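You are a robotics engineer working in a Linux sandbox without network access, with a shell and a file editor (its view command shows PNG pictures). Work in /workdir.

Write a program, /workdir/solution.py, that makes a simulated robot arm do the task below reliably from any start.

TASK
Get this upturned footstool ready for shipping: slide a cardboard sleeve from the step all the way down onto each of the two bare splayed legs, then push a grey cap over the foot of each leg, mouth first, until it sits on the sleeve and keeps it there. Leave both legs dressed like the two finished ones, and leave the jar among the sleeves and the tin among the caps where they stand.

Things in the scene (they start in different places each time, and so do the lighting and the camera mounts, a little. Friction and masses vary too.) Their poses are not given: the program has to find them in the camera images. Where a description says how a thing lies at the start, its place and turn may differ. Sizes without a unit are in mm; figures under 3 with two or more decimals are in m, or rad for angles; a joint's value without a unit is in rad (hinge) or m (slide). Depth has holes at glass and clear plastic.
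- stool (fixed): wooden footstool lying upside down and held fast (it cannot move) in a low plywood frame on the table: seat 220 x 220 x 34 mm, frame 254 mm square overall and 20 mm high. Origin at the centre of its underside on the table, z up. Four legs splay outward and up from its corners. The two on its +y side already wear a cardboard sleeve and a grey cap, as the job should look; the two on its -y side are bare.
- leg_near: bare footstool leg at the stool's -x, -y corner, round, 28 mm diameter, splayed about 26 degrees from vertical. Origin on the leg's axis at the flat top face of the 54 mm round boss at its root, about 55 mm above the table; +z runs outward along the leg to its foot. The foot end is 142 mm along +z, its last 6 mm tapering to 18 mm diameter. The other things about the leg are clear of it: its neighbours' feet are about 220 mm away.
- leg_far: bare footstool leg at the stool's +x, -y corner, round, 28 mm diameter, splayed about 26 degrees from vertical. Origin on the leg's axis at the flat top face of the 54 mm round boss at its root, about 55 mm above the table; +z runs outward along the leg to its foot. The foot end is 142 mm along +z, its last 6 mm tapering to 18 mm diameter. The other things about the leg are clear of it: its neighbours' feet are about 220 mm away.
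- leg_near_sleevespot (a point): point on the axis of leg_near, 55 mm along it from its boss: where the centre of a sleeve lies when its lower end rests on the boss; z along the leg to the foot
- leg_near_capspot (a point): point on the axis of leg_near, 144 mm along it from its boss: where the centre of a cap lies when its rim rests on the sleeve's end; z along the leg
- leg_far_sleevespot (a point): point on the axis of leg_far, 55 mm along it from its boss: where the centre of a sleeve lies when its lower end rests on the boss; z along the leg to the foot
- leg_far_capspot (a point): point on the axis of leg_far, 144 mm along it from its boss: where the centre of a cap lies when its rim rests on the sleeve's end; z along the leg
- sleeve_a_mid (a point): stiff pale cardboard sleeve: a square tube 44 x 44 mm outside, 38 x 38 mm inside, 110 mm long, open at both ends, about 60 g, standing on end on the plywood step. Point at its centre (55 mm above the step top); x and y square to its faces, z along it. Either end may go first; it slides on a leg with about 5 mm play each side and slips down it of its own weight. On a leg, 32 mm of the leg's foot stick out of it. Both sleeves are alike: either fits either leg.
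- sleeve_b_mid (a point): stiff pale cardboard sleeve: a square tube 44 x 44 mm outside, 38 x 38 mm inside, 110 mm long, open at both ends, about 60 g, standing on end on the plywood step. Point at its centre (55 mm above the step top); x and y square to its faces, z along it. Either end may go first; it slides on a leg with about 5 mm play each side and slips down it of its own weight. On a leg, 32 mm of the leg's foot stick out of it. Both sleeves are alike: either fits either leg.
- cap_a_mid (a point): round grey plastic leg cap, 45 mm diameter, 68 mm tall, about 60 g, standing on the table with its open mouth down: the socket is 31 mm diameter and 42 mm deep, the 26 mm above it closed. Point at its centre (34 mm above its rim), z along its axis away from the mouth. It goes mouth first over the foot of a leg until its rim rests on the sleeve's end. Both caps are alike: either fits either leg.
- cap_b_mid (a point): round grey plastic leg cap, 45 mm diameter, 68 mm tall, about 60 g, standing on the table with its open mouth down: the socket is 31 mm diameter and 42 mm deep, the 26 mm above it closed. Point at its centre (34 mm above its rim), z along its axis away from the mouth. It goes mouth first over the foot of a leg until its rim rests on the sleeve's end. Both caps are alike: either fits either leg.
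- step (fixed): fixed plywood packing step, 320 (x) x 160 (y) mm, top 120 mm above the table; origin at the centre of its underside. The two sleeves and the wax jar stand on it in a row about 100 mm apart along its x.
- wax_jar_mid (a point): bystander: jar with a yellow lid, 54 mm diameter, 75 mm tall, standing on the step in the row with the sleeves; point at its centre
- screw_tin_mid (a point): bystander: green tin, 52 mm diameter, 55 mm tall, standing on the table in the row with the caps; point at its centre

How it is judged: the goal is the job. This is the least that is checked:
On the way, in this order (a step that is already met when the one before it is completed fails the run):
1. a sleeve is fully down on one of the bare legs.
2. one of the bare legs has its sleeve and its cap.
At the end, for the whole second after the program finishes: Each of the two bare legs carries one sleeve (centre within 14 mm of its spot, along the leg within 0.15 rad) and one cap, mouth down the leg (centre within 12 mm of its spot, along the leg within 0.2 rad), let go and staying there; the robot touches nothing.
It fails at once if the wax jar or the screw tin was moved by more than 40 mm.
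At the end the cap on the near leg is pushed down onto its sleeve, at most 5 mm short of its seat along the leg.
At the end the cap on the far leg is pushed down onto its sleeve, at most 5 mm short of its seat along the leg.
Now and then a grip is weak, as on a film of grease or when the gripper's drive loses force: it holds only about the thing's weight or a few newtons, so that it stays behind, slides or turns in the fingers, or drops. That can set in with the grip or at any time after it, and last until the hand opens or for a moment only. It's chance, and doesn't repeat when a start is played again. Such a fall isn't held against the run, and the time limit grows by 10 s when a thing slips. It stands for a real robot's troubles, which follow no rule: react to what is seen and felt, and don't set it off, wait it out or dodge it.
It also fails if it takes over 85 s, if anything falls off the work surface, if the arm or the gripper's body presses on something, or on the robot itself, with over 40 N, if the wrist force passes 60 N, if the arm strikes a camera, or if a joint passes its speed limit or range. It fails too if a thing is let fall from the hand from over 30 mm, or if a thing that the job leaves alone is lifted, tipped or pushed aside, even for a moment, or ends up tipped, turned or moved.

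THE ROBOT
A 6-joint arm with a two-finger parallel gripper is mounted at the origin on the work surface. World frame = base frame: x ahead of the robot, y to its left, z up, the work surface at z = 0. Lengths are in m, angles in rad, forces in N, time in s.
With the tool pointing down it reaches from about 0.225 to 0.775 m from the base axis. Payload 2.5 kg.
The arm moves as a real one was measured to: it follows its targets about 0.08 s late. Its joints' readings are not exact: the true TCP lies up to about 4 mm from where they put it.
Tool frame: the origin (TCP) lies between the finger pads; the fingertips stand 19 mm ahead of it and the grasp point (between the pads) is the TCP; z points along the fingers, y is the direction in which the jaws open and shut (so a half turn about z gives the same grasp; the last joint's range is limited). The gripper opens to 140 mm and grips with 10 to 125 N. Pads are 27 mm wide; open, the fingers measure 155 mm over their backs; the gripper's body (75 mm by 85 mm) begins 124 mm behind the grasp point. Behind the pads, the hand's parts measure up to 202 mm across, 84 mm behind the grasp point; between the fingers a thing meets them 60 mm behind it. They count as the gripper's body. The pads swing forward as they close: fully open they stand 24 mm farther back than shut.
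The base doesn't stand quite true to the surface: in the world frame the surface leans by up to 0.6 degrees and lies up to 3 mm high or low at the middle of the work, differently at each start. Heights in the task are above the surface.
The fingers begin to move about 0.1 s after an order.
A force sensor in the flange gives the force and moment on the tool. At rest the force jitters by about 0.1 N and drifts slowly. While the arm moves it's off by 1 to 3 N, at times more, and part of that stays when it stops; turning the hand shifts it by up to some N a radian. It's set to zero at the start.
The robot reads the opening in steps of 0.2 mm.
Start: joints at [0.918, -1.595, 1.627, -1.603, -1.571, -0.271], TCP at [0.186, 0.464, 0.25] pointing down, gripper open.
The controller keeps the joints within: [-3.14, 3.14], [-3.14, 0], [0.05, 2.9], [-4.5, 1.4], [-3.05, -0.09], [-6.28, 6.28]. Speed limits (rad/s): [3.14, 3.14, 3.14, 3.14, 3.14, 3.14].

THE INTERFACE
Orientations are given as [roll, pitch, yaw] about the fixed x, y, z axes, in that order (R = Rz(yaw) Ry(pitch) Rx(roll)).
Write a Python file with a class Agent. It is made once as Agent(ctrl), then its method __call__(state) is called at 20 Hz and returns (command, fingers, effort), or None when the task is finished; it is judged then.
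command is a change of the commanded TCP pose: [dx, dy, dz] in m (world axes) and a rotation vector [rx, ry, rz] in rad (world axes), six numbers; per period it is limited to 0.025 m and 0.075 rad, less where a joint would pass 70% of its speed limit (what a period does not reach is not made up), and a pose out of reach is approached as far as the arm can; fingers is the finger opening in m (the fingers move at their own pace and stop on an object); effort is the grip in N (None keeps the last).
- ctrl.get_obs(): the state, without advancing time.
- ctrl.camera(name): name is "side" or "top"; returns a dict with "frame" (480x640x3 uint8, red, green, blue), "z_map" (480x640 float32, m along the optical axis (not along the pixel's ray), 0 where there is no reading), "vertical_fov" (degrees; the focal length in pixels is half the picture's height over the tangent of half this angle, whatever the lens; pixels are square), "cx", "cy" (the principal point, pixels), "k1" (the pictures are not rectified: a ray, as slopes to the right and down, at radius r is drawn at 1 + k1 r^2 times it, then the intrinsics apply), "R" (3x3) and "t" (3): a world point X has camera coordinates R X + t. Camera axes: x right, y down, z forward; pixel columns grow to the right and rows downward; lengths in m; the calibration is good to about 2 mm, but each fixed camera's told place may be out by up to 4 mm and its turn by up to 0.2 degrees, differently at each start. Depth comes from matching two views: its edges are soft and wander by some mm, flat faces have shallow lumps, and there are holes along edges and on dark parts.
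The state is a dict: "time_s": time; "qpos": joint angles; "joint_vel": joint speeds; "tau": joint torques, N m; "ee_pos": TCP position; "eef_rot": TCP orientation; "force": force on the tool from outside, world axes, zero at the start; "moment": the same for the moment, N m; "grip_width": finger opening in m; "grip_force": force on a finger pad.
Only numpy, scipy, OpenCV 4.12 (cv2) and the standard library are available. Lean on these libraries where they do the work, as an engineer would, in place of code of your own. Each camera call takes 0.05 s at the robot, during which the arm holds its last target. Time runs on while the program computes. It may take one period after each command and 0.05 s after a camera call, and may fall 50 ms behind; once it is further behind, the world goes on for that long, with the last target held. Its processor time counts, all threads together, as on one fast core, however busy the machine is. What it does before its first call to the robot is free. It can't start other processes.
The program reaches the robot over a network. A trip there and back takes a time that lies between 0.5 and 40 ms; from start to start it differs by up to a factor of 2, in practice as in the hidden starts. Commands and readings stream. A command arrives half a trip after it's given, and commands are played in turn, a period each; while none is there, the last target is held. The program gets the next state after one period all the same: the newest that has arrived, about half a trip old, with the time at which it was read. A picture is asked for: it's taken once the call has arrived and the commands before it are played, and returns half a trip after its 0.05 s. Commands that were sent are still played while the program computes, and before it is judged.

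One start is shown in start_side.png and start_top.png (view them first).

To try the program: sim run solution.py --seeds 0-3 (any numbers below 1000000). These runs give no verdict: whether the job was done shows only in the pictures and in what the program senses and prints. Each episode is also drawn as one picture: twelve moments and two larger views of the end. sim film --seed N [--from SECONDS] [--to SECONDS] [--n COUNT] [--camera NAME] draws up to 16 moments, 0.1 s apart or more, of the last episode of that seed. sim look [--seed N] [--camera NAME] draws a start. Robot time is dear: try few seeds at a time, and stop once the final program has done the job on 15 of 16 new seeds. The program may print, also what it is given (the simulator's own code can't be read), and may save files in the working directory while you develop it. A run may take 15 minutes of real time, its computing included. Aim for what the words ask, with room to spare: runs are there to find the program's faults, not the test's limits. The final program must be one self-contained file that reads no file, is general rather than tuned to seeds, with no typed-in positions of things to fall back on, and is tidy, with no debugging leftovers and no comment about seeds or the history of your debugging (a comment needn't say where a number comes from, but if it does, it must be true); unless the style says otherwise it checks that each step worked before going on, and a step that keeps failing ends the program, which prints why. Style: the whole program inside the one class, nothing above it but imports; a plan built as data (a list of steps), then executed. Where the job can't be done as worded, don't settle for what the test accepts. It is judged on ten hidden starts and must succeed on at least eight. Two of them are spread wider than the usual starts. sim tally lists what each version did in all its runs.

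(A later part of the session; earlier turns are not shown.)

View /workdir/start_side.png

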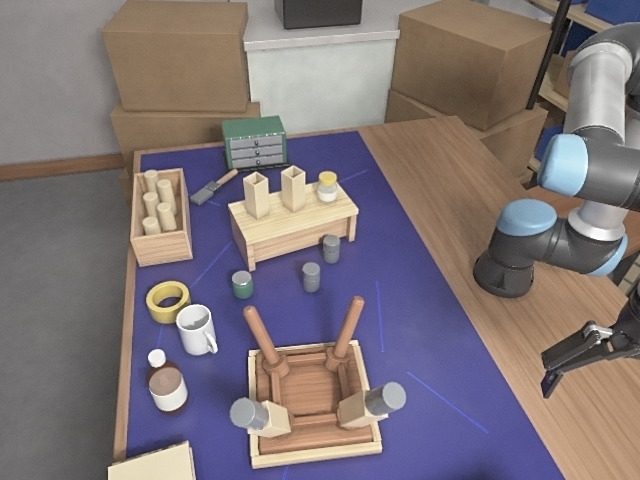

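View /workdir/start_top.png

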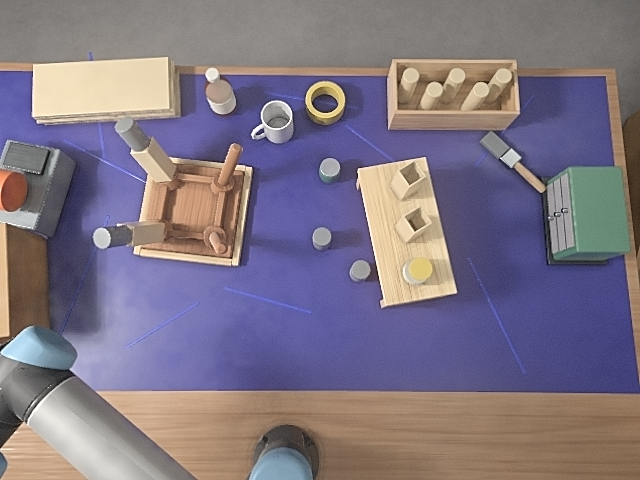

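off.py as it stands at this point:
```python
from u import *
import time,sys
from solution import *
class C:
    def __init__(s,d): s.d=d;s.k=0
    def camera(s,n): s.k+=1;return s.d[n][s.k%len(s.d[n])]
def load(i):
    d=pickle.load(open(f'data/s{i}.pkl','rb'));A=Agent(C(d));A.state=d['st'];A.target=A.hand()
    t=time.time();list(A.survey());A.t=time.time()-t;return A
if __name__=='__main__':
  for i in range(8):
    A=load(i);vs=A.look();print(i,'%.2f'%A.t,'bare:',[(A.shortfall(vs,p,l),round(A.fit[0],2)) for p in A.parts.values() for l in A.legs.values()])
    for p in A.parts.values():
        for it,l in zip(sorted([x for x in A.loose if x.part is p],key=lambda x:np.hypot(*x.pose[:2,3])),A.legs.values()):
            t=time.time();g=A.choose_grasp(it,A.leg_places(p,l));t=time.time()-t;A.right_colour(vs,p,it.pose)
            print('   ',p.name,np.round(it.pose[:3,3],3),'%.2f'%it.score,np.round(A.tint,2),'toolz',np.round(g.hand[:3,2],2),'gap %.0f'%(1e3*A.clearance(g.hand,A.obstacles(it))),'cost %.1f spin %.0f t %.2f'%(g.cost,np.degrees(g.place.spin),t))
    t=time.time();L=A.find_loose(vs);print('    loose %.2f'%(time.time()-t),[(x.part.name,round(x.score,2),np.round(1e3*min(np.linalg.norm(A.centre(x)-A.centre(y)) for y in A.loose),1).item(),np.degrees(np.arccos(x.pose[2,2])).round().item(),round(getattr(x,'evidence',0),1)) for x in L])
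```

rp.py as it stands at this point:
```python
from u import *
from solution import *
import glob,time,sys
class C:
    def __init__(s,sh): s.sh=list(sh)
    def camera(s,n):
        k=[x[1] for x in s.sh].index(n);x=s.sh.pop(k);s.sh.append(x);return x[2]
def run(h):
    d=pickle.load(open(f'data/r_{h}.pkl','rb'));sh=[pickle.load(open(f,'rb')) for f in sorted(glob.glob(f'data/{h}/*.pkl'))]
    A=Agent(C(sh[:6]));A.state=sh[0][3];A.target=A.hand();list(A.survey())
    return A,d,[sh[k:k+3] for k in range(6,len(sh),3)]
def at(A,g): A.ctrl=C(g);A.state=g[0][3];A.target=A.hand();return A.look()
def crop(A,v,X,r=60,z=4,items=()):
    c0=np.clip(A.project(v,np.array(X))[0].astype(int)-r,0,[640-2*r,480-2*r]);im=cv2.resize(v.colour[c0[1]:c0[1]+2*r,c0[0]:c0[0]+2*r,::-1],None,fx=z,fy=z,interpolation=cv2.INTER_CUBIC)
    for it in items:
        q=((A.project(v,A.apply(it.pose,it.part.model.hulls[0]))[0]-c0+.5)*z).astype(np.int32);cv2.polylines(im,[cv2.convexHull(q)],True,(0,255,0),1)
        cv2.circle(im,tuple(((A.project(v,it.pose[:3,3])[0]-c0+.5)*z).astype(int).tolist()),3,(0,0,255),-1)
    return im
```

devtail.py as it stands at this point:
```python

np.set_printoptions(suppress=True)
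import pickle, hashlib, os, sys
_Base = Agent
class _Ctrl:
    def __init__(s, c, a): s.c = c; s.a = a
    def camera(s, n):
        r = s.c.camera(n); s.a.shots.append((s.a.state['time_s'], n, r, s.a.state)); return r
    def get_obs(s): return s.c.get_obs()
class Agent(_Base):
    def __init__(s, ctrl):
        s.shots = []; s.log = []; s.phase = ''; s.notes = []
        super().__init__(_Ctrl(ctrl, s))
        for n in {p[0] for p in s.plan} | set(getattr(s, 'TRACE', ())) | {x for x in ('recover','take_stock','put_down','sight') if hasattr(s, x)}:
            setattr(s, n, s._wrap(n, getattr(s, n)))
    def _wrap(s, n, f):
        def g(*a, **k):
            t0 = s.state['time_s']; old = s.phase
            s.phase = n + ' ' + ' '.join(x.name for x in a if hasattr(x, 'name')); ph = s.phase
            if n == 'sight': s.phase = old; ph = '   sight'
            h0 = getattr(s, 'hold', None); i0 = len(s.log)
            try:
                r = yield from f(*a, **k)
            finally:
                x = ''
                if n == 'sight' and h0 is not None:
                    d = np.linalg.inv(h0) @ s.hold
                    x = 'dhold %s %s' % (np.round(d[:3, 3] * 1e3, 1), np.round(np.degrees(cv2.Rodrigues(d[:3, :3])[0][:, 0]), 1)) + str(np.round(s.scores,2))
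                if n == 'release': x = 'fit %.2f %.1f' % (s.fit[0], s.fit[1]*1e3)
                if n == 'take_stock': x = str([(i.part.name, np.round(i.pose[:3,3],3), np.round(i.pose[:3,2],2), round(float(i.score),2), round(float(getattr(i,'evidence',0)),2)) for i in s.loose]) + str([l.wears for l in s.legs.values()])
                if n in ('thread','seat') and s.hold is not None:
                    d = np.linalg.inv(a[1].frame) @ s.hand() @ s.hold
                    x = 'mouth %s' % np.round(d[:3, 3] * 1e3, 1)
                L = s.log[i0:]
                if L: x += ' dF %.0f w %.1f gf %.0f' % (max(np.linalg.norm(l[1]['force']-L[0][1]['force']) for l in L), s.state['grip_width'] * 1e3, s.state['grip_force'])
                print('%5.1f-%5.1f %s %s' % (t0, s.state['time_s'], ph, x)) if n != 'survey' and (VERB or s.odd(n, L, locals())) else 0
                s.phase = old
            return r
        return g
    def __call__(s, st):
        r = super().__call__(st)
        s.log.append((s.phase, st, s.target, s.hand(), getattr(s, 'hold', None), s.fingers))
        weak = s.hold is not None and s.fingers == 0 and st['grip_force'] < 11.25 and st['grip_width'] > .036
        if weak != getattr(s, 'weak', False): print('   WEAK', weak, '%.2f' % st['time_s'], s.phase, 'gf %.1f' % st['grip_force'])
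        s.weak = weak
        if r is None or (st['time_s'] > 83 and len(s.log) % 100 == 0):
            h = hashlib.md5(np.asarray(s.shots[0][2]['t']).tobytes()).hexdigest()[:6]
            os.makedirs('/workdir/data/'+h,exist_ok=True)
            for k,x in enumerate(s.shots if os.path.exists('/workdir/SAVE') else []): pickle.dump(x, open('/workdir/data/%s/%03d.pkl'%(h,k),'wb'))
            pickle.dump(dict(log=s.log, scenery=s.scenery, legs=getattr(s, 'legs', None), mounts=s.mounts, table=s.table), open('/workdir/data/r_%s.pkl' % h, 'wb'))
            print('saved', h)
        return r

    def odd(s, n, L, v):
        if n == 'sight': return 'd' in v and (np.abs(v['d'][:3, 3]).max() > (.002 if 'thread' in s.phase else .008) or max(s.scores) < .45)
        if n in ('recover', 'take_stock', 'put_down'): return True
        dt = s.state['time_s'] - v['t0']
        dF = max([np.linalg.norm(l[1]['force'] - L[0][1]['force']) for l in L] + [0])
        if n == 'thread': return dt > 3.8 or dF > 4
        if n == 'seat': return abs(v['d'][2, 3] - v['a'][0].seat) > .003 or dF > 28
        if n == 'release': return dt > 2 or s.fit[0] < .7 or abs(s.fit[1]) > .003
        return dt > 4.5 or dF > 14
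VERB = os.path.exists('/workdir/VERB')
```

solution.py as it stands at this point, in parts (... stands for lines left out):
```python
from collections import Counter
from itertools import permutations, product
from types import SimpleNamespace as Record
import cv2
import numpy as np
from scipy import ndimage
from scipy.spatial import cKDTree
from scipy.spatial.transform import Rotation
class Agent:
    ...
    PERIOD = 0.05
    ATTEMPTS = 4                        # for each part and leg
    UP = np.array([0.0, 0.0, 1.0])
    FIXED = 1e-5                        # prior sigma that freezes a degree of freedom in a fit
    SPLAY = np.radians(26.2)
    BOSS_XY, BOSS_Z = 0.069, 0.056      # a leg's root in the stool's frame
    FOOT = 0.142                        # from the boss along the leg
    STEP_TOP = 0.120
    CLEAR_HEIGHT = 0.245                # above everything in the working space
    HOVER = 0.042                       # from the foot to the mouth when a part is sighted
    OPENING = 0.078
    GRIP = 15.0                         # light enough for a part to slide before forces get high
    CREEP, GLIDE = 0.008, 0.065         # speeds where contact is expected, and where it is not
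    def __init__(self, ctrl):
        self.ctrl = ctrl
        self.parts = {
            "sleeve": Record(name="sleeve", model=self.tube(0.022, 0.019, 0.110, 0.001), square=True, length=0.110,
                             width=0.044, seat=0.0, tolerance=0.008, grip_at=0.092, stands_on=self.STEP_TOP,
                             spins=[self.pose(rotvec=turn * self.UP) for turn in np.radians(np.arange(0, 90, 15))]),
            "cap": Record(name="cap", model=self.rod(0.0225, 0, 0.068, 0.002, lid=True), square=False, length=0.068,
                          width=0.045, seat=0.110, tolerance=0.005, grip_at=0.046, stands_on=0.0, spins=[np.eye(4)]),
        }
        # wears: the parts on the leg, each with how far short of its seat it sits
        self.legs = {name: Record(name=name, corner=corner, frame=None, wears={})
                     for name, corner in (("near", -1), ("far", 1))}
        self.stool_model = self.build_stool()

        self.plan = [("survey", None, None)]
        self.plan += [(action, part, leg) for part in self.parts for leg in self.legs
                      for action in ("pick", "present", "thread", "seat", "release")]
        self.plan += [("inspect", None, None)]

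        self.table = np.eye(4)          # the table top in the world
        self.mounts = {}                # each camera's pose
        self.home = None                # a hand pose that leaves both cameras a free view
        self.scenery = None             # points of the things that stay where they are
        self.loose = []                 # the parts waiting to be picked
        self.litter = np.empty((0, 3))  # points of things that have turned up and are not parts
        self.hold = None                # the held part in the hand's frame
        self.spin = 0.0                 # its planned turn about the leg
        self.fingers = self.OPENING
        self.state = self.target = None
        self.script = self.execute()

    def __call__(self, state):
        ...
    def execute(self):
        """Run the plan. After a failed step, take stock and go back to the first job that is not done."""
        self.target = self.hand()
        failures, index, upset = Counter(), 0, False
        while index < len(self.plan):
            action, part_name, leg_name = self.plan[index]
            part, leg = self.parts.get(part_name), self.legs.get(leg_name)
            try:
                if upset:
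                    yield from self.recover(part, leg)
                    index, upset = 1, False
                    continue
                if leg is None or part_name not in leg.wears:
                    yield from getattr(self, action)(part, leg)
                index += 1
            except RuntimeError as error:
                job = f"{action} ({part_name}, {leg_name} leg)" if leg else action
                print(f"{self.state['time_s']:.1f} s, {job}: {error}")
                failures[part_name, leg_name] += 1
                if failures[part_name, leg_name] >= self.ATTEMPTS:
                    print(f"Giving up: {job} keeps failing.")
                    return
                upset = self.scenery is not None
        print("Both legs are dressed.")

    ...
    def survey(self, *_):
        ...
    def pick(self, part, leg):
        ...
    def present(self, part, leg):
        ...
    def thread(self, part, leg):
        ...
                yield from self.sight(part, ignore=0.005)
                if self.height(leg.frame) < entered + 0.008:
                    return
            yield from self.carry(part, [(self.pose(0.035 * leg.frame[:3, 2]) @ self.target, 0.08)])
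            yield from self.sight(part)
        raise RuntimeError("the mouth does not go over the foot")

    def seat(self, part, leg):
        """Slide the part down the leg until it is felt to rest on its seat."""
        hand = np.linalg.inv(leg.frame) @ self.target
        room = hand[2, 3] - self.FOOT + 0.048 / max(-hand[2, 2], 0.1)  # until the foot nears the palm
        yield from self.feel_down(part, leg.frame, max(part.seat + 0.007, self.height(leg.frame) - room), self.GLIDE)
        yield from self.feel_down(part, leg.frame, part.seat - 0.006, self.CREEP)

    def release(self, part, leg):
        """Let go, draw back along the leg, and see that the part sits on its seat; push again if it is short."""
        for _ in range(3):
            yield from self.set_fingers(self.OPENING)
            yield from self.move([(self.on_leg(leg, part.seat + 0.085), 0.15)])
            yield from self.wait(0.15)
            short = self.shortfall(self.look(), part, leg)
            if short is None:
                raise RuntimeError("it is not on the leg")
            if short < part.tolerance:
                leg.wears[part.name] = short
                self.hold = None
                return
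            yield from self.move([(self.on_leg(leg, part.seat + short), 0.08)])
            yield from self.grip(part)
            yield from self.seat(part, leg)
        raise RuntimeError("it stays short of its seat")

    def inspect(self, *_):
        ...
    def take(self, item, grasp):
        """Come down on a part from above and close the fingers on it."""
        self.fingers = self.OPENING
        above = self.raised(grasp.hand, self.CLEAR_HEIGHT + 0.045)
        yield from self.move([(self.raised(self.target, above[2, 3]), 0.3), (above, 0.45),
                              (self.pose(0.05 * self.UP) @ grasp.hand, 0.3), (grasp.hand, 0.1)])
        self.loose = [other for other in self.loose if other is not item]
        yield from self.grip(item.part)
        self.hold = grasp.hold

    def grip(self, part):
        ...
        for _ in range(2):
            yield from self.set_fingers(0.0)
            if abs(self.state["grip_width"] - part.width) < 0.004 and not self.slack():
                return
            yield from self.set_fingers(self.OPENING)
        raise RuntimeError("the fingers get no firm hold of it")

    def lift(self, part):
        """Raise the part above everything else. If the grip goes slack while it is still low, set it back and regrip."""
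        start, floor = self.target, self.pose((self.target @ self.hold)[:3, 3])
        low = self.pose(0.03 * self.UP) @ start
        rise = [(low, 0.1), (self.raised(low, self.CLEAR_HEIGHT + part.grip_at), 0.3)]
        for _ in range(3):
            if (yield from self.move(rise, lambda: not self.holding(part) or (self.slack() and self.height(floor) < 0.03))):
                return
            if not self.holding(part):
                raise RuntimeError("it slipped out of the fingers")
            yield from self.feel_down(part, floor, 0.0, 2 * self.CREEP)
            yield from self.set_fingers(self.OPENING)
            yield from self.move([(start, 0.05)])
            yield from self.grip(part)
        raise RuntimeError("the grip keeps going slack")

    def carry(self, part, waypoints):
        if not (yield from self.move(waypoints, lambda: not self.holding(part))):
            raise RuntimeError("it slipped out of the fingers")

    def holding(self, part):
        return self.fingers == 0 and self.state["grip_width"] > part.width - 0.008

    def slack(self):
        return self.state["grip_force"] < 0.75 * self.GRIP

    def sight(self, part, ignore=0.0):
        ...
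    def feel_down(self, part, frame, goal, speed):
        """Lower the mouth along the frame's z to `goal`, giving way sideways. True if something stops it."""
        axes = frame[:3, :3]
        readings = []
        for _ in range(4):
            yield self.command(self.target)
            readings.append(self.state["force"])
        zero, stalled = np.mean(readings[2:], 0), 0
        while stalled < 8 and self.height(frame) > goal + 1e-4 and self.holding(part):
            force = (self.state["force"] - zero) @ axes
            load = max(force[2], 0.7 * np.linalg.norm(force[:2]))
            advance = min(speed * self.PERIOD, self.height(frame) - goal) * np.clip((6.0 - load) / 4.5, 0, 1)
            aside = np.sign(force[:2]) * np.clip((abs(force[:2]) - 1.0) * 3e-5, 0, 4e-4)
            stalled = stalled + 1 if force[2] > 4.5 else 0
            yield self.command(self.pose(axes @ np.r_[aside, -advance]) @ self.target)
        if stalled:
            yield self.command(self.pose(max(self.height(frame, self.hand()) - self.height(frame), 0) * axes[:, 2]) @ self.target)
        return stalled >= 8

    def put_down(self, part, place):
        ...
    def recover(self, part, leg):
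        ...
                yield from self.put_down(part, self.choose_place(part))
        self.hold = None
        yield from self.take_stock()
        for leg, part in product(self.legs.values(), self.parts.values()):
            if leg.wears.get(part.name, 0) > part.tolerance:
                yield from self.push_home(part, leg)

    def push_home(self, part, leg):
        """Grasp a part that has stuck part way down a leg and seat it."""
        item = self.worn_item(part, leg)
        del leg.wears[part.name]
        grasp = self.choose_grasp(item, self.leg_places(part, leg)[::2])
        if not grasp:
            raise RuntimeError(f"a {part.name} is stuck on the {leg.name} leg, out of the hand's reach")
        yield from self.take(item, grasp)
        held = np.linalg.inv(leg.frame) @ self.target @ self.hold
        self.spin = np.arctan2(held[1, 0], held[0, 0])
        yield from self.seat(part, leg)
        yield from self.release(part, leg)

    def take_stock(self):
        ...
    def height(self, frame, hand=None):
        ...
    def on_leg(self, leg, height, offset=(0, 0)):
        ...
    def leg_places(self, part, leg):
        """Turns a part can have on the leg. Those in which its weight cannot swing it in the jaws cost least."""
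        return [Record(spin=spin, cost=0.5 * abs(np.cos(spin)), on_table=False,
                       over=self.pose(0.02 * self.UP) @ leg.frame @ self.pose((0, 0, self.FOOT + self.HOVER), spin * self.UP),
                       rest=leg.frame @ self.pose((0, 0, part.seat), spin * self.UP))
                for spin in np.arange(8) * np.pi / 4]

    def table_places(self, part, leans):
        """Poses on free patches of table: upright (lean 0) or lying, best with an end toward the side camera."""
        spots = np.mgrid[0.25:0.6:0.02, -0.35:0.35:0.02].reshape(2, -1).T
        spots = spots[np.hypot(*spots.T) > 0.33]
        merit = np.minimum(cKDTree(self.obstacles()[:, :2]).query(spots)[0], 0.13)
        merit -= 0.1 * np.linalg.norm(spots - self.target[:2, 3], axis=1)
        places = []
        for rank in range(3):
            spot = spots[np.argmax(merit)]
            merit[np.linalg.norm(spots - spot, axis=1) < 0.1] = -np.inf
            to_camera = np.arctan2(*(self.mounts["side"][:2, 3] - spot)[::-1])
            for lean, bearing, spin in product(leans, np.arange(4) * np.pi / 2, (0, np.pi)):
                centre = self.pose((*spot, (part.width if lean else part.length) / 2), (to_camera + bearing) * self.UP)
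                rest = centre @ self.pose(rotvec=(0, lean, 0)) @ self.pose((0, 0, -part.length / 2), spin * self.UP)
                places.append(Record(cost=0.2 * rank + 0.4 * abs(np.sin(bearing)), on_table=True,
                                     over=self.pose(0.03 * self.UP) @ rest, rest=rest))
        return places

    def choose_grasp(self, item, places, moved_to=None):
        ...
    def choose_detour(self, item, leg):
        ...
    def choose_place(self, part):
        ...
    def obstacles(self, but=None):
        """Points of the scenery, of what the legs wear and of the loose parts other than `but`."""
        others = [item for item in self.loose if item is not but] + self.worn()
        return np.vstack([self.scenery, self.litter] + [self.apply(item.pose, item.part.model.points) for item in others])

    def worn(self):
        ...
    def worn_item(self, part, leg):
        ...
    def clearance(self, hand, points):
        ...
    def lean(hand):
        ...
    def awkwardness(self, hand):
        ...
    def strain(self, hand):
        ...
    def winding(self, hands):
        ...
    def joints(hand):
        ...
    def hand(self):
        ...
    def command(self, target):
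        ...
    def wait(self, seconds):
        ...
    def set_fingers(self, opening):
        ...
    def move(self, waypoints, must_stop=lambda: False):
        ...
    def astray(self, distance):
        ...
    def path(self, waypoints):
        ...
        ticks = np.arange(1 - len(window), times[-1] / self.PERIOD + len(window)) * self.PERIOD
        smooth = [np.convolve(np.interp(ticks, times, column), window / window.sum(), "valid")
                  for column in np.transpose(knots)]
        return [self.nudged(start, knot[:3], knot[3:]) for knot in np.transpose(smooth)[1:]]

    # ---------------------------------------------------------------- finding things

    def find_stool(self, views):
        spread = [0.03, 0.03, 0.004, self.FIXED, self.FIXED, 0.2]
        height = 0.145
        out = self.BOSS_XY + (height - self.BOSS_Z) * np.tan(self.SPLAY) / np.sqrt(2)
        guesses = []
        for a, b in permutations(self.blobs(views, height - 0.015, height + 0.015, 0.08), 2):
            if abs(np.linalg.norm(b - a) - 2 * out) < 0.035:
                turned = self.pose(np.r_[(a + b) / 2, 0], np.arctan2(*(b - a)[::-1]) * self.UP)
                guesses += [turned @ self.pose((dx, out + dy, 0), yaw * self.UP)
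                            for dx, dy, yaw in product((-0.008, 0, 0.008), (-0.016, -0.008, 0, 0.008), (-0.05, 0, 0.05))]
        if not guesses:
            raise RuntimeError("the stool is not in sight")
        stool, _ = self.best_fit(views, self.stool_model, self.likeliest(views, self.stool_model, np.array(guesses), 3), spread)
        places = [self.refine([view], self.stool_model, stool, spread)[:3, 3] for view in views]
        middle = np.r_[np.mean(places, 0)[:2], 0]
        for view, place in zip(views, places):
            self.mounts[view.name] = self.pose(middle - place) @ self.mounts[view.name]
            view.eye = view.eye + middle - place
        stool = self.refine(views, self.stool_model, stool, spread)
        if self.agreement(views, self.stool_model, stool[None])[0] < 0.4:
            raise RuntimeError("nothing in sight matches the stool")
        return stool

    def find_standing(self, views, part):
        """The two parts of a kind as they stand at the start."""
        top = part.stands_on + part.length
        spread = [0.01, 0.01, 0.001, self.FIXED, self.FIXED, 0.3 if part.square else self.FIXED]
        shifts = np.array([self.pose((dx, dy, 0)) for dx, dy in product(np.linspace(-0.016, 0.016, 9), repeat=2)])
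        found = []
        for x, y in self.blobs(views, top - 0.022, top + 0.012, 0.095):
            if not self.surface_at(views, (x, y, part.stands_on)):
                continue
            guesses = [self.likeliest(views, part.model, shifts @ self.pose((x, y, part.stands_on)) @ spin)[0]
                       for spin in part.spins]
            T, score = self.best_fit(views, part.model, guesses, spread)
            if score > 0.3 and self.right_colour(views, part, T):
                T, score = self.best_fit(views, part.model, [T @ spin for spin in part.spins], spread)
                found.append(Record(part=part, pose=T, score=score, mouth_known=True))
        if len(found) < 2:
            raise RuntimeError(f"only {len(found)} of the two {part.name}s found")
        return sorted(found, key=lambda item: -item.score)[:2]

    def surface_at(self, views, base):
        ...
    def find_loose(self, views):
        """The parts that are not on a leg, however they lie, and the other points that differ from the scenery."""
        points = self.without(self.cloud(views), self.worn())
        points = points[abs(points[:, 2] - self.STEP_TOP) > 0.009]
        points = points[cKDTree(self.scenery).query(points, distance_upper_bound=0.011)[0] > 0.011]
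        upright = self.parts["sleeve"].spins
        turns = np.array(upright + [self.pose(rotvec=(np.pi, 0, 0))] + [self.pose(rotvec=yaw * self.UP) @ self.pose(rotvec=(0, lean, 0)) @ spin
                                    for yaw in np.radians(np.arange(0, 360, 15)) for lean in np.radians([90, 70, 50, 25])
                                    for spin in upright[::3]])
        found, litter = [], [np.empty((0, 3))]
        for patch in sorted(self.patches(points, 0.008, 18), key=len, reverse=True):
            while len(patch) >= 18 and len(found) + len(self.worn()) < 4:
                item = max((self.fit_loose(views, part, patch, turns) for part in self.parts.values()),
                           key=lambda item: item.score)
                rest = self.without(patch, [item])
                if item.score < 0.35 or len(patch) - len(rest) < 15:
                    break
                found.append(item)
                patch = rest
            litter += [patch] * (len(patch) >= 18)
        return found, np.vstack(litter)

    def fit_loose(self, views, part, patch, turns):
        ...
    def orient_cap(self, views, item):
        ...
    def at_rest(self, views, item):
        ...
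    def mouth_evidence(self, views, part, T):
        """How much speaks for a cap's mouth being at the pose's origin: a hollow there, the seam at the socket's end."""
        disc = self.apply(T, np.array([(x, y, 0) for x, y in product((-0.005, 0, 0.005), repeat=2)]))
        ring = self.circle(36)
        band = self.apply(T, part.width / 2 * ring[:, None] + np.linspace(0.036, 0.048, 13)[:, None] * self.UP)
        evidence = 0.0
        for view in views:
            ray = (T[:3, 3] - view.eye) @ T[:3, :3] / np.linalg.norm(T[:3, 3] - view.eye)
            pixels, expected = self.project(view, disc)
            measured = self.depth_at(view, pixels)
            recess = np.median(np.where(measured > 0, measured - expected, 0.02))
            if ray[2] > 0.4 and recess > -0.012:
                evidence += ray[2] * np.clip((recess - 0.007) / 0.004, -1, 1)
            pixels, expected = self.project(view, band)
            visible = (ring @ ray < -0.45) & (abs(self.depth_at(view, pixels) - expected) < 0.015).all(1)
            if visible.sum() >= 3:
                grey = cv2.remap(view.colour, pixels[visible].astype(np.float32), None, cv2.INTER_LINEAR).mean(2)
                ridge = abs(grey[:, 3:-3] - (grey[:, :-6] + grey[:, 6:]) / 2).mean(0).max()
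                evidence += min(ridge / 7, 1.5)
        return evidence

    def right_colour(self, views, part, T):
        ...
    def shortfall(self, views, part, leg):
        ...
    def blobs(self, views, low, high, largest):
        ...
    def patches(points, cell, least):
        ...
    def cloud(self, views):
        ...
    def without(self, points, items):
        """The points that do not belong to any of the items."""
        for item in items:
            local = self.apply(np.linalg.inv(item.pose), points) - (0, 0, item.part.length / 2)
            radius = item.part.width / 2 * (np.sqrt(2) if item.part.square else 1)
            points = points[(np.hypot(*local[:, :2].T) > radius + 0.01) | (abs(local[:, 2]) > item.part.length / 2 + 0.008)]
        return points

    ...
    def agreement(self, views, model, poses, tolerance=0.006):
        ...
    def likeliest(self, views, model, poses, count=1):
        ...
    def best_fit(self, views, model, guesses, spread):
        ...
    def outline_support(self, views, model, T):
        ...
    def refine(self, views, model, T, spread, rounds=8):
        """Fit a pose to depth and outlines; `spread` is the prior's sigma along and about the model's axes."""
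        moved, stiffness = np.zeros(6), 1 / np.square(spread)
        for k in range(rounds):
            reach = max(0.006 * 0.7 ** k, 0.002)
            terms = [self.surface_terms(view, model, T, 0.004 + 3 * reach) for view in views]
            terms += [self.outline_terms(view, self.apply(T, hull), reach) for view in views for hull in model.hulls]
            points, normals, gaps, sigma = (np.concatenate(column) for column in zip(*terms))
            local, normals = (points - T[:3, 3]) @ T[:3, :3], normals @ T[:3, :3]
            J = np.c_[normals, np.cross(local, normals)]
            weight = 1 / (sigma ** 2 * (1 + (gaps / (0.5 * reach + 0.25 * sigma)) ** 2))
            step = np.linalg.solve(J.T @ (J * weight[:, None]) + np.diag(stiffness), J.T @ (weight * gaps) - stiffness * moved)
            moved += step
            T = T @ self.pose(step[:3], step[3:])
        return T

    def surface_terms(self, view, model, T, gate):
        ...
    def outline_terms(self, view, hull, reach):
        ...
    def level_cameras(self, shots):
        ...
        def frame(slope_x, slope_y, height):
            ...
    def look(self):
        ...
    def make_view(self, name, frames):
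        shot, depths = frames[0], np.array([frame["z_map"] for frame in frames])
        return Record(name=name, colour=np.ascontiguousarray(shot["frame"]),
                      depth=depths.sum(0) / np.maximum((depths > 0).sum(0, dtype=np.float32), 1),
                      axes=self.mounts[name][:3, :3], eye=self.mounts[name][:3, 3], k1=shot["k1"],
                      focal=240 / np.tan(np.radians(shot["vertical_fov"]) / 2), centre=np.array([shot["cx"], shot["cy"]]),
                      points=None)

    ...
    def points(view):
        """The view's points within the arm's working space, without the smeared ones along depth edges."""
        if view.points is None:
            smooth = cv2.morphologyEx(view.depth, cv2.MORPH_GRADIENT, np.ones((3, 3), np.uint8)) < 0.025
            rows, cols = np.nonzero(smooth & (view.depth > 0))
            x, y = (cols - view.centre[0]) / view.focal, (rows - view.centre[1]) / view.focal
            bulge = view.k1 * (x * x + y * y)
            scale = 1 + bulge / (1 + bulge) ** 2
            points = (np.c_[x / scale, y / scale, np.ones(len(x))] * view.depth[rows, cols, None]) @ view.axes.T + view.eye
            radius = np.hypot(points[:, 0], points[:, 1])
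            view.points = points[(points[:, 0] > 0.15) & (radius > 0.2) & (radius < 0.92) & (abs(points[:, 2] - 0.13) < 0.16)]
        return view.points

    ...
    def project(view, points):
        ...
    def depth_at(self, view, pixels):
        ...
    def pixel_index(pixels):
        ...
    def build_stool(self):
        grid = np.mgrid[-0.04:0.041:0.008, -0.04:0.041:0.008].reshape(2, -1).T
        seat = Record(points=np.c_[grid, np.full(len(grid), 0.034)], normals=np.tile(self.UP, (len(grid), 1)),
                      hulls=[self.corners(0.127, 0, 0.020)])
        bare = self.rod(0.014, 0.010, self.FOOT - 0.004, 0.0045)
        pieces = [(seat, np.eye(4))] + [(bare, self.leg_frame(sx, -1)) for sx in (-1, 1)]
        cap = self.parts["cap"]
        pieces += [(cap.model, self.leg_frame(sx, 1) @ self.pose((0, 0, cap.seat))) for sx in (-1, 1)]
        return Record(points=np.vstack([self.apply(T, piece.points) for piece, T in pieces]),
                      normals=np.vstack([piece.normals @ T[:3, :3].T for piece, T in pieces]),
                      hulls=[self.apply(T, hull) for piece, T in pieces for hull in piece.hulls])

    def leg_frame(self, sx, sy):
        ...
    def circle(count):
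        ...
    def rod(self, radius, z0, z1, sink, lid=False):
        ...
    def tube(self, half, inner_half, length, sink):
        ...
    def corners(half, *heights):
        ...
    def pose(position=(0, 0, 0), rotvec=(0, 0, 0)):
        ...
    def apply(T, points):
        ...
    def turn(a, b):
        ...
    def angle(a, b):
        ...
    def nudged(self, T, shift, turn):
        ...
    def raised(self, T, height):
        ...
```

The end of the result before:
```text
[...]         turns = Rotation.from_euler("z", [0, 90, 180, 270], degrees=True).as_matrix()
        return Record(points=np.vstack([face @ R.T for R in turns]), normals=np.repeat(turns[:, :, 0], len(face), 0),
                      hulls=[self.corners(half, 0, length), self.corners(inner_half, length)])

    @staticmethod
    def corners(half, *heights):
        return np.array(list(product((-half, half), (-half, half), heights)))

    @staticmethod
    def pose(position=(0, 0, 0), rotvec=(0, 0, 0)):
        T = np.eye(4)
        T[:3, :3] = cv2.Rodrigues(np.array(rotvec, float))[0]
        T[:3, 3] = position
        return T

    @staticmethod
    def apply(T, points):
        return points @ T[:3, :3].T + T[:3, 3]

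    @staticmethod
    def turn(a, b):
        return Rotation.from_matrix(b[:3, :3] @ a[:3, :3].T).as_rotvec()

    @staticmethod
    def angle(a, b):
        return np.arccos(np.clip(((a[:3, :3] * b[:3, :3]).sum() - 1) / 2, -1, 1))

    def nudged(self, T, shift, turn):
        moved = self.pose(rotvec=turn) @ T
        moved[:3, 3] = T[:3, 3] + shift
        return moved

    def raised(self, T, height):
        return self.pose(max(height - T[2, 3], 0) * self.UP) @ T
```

```bash
cd /workdir; python3 - <<'E'
s=open('solution.py').read()
def sub(a,b):
    global s
    assert a in s,a
    s=s.replace(a,b)
def rep(a,b,new):
    global s
    i=s.index(a);j=s.index(b,i);s=s[:i]+new+s[j:]
rep('        self.parts = {\n','        # wears:','''        # seat: the mouth's final height on the leg; grip_at: where the pads go, measured from the mouth;
        # spins: the turns about its axis that look different
        sleeve = Record(name="sleeve", square=True, length=0.110, width=0.044, stands_on=self.STEP_TOP,
                        seat=0.0, tolerance=0.008, grip_at=0.092,
                        model=self.tube(0.022, 0.019, 0.110, sink=0.001),
                        spins=[self.pose(rotvec=turn * self.UP) for turn in np.radians(np.arange(0, 90, 15))])
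        cap = Record(name="cap", square=False, length=0.068, width=0.045, stands_on=0.0,
                     seat=sleeve.length, tolerance=0.004, grip_at=0.046,
                     model=self.rod(0.0225, 0, 0.068, sink=0.002, lid=True), spins=[np.eye(4)])
        self.parts = {"sleeve": sleeve, "cap": cap}
''')
sub("self.FOOT - 0.004, 0.0045)","self.FOOT - 0.004, sink=0.0045)")
sub("        self.hold = None                # the held part in the hand's frame\n","        self.part = None                # the part last taken\n        self.hold = None                # its pose in the hand's frame, while it is held\n")
sub("yield from self.recover(part, leg)","yield from self.recover()")
sub("        self.hold = grasp.hold\n","        self.part, self.hold = item.part, grasp.hold\n")
rep("    def seat(self, part, leg):","    def release(",'''    def seat(self, part, leg):
        """Slide the part down the leg until it is felt to rest on its seat."""
        for _ in range(3):
            hand = np.linalg.inv(leg.frame) @ self.target
            room = hand[2, 3] - self.FOOT + 0.048 / max(-hand[2, 2], 0.1)  # until the foot nears the palm
            glide_to = max(part.seat + 0.007, self.height(leg.frame) - room)
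            if not (yield from self.feel_down(part, leg.frame, glide_to, self.GLIDE)):
                yield from self.feel_down(part, leg.frame, part.seat - 0.006, self.CREEP)
            if not self.holding(part) or self.height(leg.frame) < part.seat + 0.015:
                return
            yield from self.sight(part)
            if self.height(leg.frame) < part.seat + 0.015:
                return
            yield from self.carry(part, [(self.on_leg(leg, self.height(leg.frame) + 0.004), self.CREEP)])
        raise RuntimeError("it sticks on the leg")

''')
rep("    def lift(self, part):","    def carry(",'''    def lift(self, part):
        """Raise the part above everything else. If the grip goes slack while it is low, set it back and regrip."""
        start, floor = self.target, self.pose((self.target @ self.hold)[:3, 3])
        low = self.pose(0.03 * self.UP) @ start
        rise = [(low, 0.1), (self.raised(low, self.CLEAR_HEIGHT + part.grip_at), 0.3)]

        def slipping():
            return not self.holding(part) or (self.slack() and self.height(floor) < 0.03)

        for _ in range(3):
            if (yield from self.move(rise, slipping)):
                return
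            yield from self.feel_down(part, floor, 0.0, 2 * self.CREEP)
            if not self.holding(part):
                raise RuntimeError("it slipped out of the fingers")
            yield from self.set_fingers(self.OPENING)
            yield from self.move([(start, 0.05)])
            yield from self.grip(part)
        raise RuntimeError("the grip keeps going slack")

''')
rep("        zero, stalled = np.mean","    def push_home(",'''        zero, trail = np.mean(readings[2:], 0), []
        patience = (2 * (self.height(frame) - goal) / speed + 3) / self.PERIOD
        while self.height(frame) > goal + 1e-4 and self.holding(part):
            trail.append(self.target[:3, 3])
            if len(trail) > patience or (len(trail) > 7 and np.linalg.norm(trail[-1] - trail[-7]) < 0.0004):
                unload = max(self.height(frame, self.hand()) - self.height(frame), 0)
                yield self.command(self.pose(unload * axes[:, 2]) @ self.target)
                return True
            force = (self.state["force"] - zero) @ axes
            load = max(force[2], 0.7 * np.linalg.norm(force[:2]))
            advance = min(speed * self.PERIOD, self.height(frame) - goal) * np.clip((6.0 - load) / 4.5, 0, 1)
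            aside = np.sign(force[:2]) * np.clip((abs(force[:2]) - 1.0) * 3e-5, 0, 4e-4)
            yield self.command(self.pose(axes @ np.r_[aside, -advance]) @ self.target)
        return False

    def put_down(self, part, place):
        over, high = place.over @ np.linalg.inv(self.hold), self.CLEAR_HEIGHT + part.grip_at
        yield from self.carry(part, [(self.raised(self.target, high), 0.2), (self.raised(over, high), 0.35),
                                     (over, 0.25)])
        floor = self.pose((0, 0, place.rest[2, 3]))
        if not (yield from self.feel_down(part, floor, 0.008, self.GLIDE)):
            yield from self.feel_down(part, floor, -0.005, self.CREEP)
        yield from self.set_fingers(self.OPENING)
        self.hold = None

    # ---------------------------------------------------------------- recovery

    def recover(self):
        """Empty the hand without letting anything fall, then find out where everything is."""
        if self.hold is not None:
            for leg in self.legs.values():
                x, y, height = (np.linalg.inv(leg.frame) @ self.target @ self.hold)[:3, 3]
                if np.hypot(x, y) < 0.03 and height < self.FOOT + 0.02:
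                    if not self.holding(self.part):
                        yield from self.set_fingers(self.OPENING)
                    back = (self.FOOT + self.HOVER - height) * leg.frame[:3, 2]
                    yield from self.move([(self.pose(back) @ self.target, 0.08)])
            if self.holding(self.part):
                yield from self.put_down(self.part, self.choose_place(self.part))
        self.hold = None
        yield from self.take_stock()
        for leg, part in product(self.legs.values(), self.parts.values()):
            if leg.wears.get(part.name, 0) > part.tolerance:
                yield from self.push_home(part, leg)

''')
rep("        return [Record(spin=spin, cost=0.5","    def table_places(",'''        hover = self.pose(0.02 * self.UP) @ leg.frame @ self.pose((0, 0, self.FOOT + self.HOVER))
        return [Record(spin=spin, cost=0.5 * abs(np.cos(spin)), on_table=False,
                       over=hover @ self.pose(rotvec=spin * self.UP),
                       rest=leg.frame @ self.pose((0, 0, part.seat), spin * self.UP))
                for spin in np.arange(8) * np.pi / 4]

''')
sub('''        return np.vstack([self.scenery, self.litter] + [self.apply(item.pose, item.part.model.points) for item in others])''','''        return np.vstack([self.scenery, self.litter, *(self.apply(x.pose, x.part.model.points) for x in others)])''')
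rep("    def find_stool(","        places = [self.refine([view]",'''    def find_stool(self, views):
        """The stool's pose, from pairs of legs. Also shifts the two cameras to agree on it."""
        spread = [0.03, 0.03, 0.004, self.FIXED, self.FIXED, 0.2]
        height = 0.145
        out = self.BOSS_XY + (height - self.BOSS_Z) * np.tan(self.SPLAY) / np.sqrt(2)
        variants = np.array([self.pose((dx, out + dy, 0), quarter * np.pi / 2 * self.UP)
                             for dx, dy, quarter in product((-0.01, 0, 0.01), (-0.012, 0, 0.012), range(4))])
        guesses = [self.pose(np.r_[(a + b) / 2, 0], np.arctan2(*(b - a)[::-1]) * self.UP) @ variants
                   for a, b in permutations(self.blobs(views, height - 0.015, height + 0.015, 0.09), 2)
                   if abs(np.linalg.norm(b - a) - 2 * out) < 0.035]
        if not guesses:
            raise RuntimeError("the stool is not in sight")
        guesses = self.likeliest(views, self.stool_model, np.vstack(guesses), 4)
        stool, _ = self.best_fit(views, self.stool_model, guesses, spread)
''')
sub('''        for x, y in self.blobs(views, top - 0.022, top + 0.012, 0.095):
            if not self.surface_at(views, (x, y, part.stands_on)):
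                continue
''','''        band = (top - 0.022, top + 0.012, 0.095)
        for x, y in self.blobs(views, *band) + self.blobs(views[:1], *band):
            known = any(np.hypot(*(item.pose[:2, 3] - (x, y))) < 0.04 for item in found)
            if known or not self.surface_at(views, (x, y, part.stands_on)):
                continue
''')
rep("        turns = np.array(upright + [","        found, litter",'''        leaning = [self.pose(rotvec=yaw * self.UP) @ self.pose(rotvec=(0, lean, 0)) @ spin for yaw, lean, spin
                   in product(np.radians(np.arange(0, 360, 15)), np.radians([90, 70, 50, 25]), upright[::3])]
        turns = np.array(upright + leaning + [self.pose(rotvec=(np.pi, 0, 0))])
''')
sub('''"""How much speaks for a cap's mouth being at the pose's origin: a hollow there, the seam at the socket's end."""''','''"""How much speaks for a cap's mouth being at the pose's origin: a hollow there, a seam 42 mm from it."""''')
sub('''            points = points[(np.hypot(*local[:, :2].T) > radius + 0.01) | (abs(local[:, 2]) > item.part.length / 2 + 0.008)]
''','''            beside = np.hypot(*local[:, :2].T) > radius + 0.01
            points = points[beside | (abs(local[:, 2]) > item.part.length / 2 + 0.008)]
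''')
sub('''            step = np.linalg.solve(J.T @ (J * weight[:, None]) + np.diag(stiffness), J.T @ (weight * gaps) - stiffness * moved)
''','''            step = np.linalg.solve(J.T @ (J * weight[:, None]) + np.diag(stiffness),
                                   J.T @ (weight * gaps) - stiffness * moved)
''')
sub('''                      focal=240 / np.tan(np.radians(shot["vertical_fov"]) / 2), centre=np.array([shot["cx"], shot["cy"]]),
                      points=None)''','''                      focal=240 / np.tan(np.radians(shot["vertical_fov"]) / 2),
                      centre=np.array([shot["cx"], shot["cy"]]), points=None)''')
rep("            points = (np.c_[x / scale","        return view.points",'''            local = np.c_[x / scale, y / scale, np.ones(len(x))] * view.depth[rows, cols, None]
            points = local @ view.axes.T + view.eye
            ahead, radius, height = points[:, 0], np.hypot(points[:, 0], points[:, 1]), points[:, 2]
            view.points = points[(ahead > 0.15) & (radius > 0.2) & (radius < 0.92) & (height > -0.03) & (height < 0.29)]
''')
open('solution.py','w').write(s)
# logger: recompute the figures that the program no longer keeps
s=open('devtail.py').read()
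s=s.replace("    def _wrap(s, n, f):","""    def best_fit(s, *a):
        r = super().best_fit(*a); s.scores = (getattr(s, 'scores', (0, 0))[1], r[1]); return r
    def shortfall(s, *a):
        r = super().shortfall(*a); s.fit = (max(s.scores), -1 if r is None else r); return r
    def _wrap(s, n, f):""").replace(", round(float(getattr(i,'evidence',0)),2))",", i.mouth_known)")
open('devtail.py','w').write(s)
E
awk 'length>120{print FNR": "length}' solution.py
cat > t11.py <<'E'
import off
from rp import *
from collections import Counter
As=[off.load(i) for i in range(8)]+[run(h)[0] for h in ['77e007','016cbf','07040a','258e3d','2e77e9','d3193f','d13073','c3ef2f']]
S=[A.legs['near'].frame@np.linalg.inv(A.leg_frame(-1,-1)) for A in As]
print('survey s',[round(A.t,2) for A in As[:8]],'scores',[round(float(A.agreement(A.look(),A.stool_model,T[None])[0]),2) for A,T in zip(As,S)])
print('stool',np.min([T[:2,3] for T in S],0),np.max([T[:2,3] for T in S],0),np.round([np.degrees(np.arctan2(T[1,0],T[0,0])) for T in S]))
for n in('sleeve','cap'): P=[x.pose[:2,3] for A in As for x in A.loose if x.part.name==n];print(n,np.min(P,0),np.max(P,0))
rng=np.random.default_rng(0);A=As[0];A.scenery=np.array([[5.,5,5]]);A.loose=[];res=Counter();bad=[]
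for k in range(400):
    st=A.pose((rng.uniform(.47,.68),rng.uniform(.1,.3),0),rng.uniform(-.4,.4)*A.UP)
    for l in A.legs.values(): l.frame=st@A.leg_frame(l.corner,-1)
    p=A.parts[rng.choice(['sleeve','cap'])];l=A.legs[rng.choice(['near','far','far'])]
    xy=(rng.uniform(.32,.72),rng.uniform(-.42,-.24)) if p.square else (rng.uniform(.35,.74),rng.uniform(-.18,0))
    g=A.choose_grasp(Record(part=p,pose=A.pose((*xy,p.stands_on),rng.uniform(0,2)*A.UP)),A.leg_places(p,l));res[p.name,l.name,bool(g)]+=1
    if not g: bad.append((p.name,l.name,round(float(np.hypot(*xy)),2),round(float(np.hypot(*l.frame[:2,3])),2)))
print(res,bad)
E
OMP_NUM_THREADS=1 python3 t11.py
```

```text
survey s [0.78, 0.76, 0.75, 0.78, 0.77, 0.79, 0.83, 0.76] scores [0.85, 0.89, 0.86, 0.87, 0.88, 0.85, 0.85, 0.87, 0.88, 0.89, 0.88, 0.88, 0.88, 0.87, 0.86, 0.84]
stool [0.5138 0.1483] [0.6196 0.245 ] [-10.   9.  -8.   2.  -9.  -4.  -3.  -6.   8.  -7. -10.  -7.  -5.  -9.  -3.  -3.]
sleeve [ 0.3777 -0.3775] [ 0.6603 -0.2585]
cap [ 0.3984 -0.1612] [ 0.687  -0.0333]
Counter({('sleeve', 'far', True): 135, ('cap', 'far', True): 125, ('cap', 'near', True): 76, ('sleeve', 'near', True): 64}) []
```

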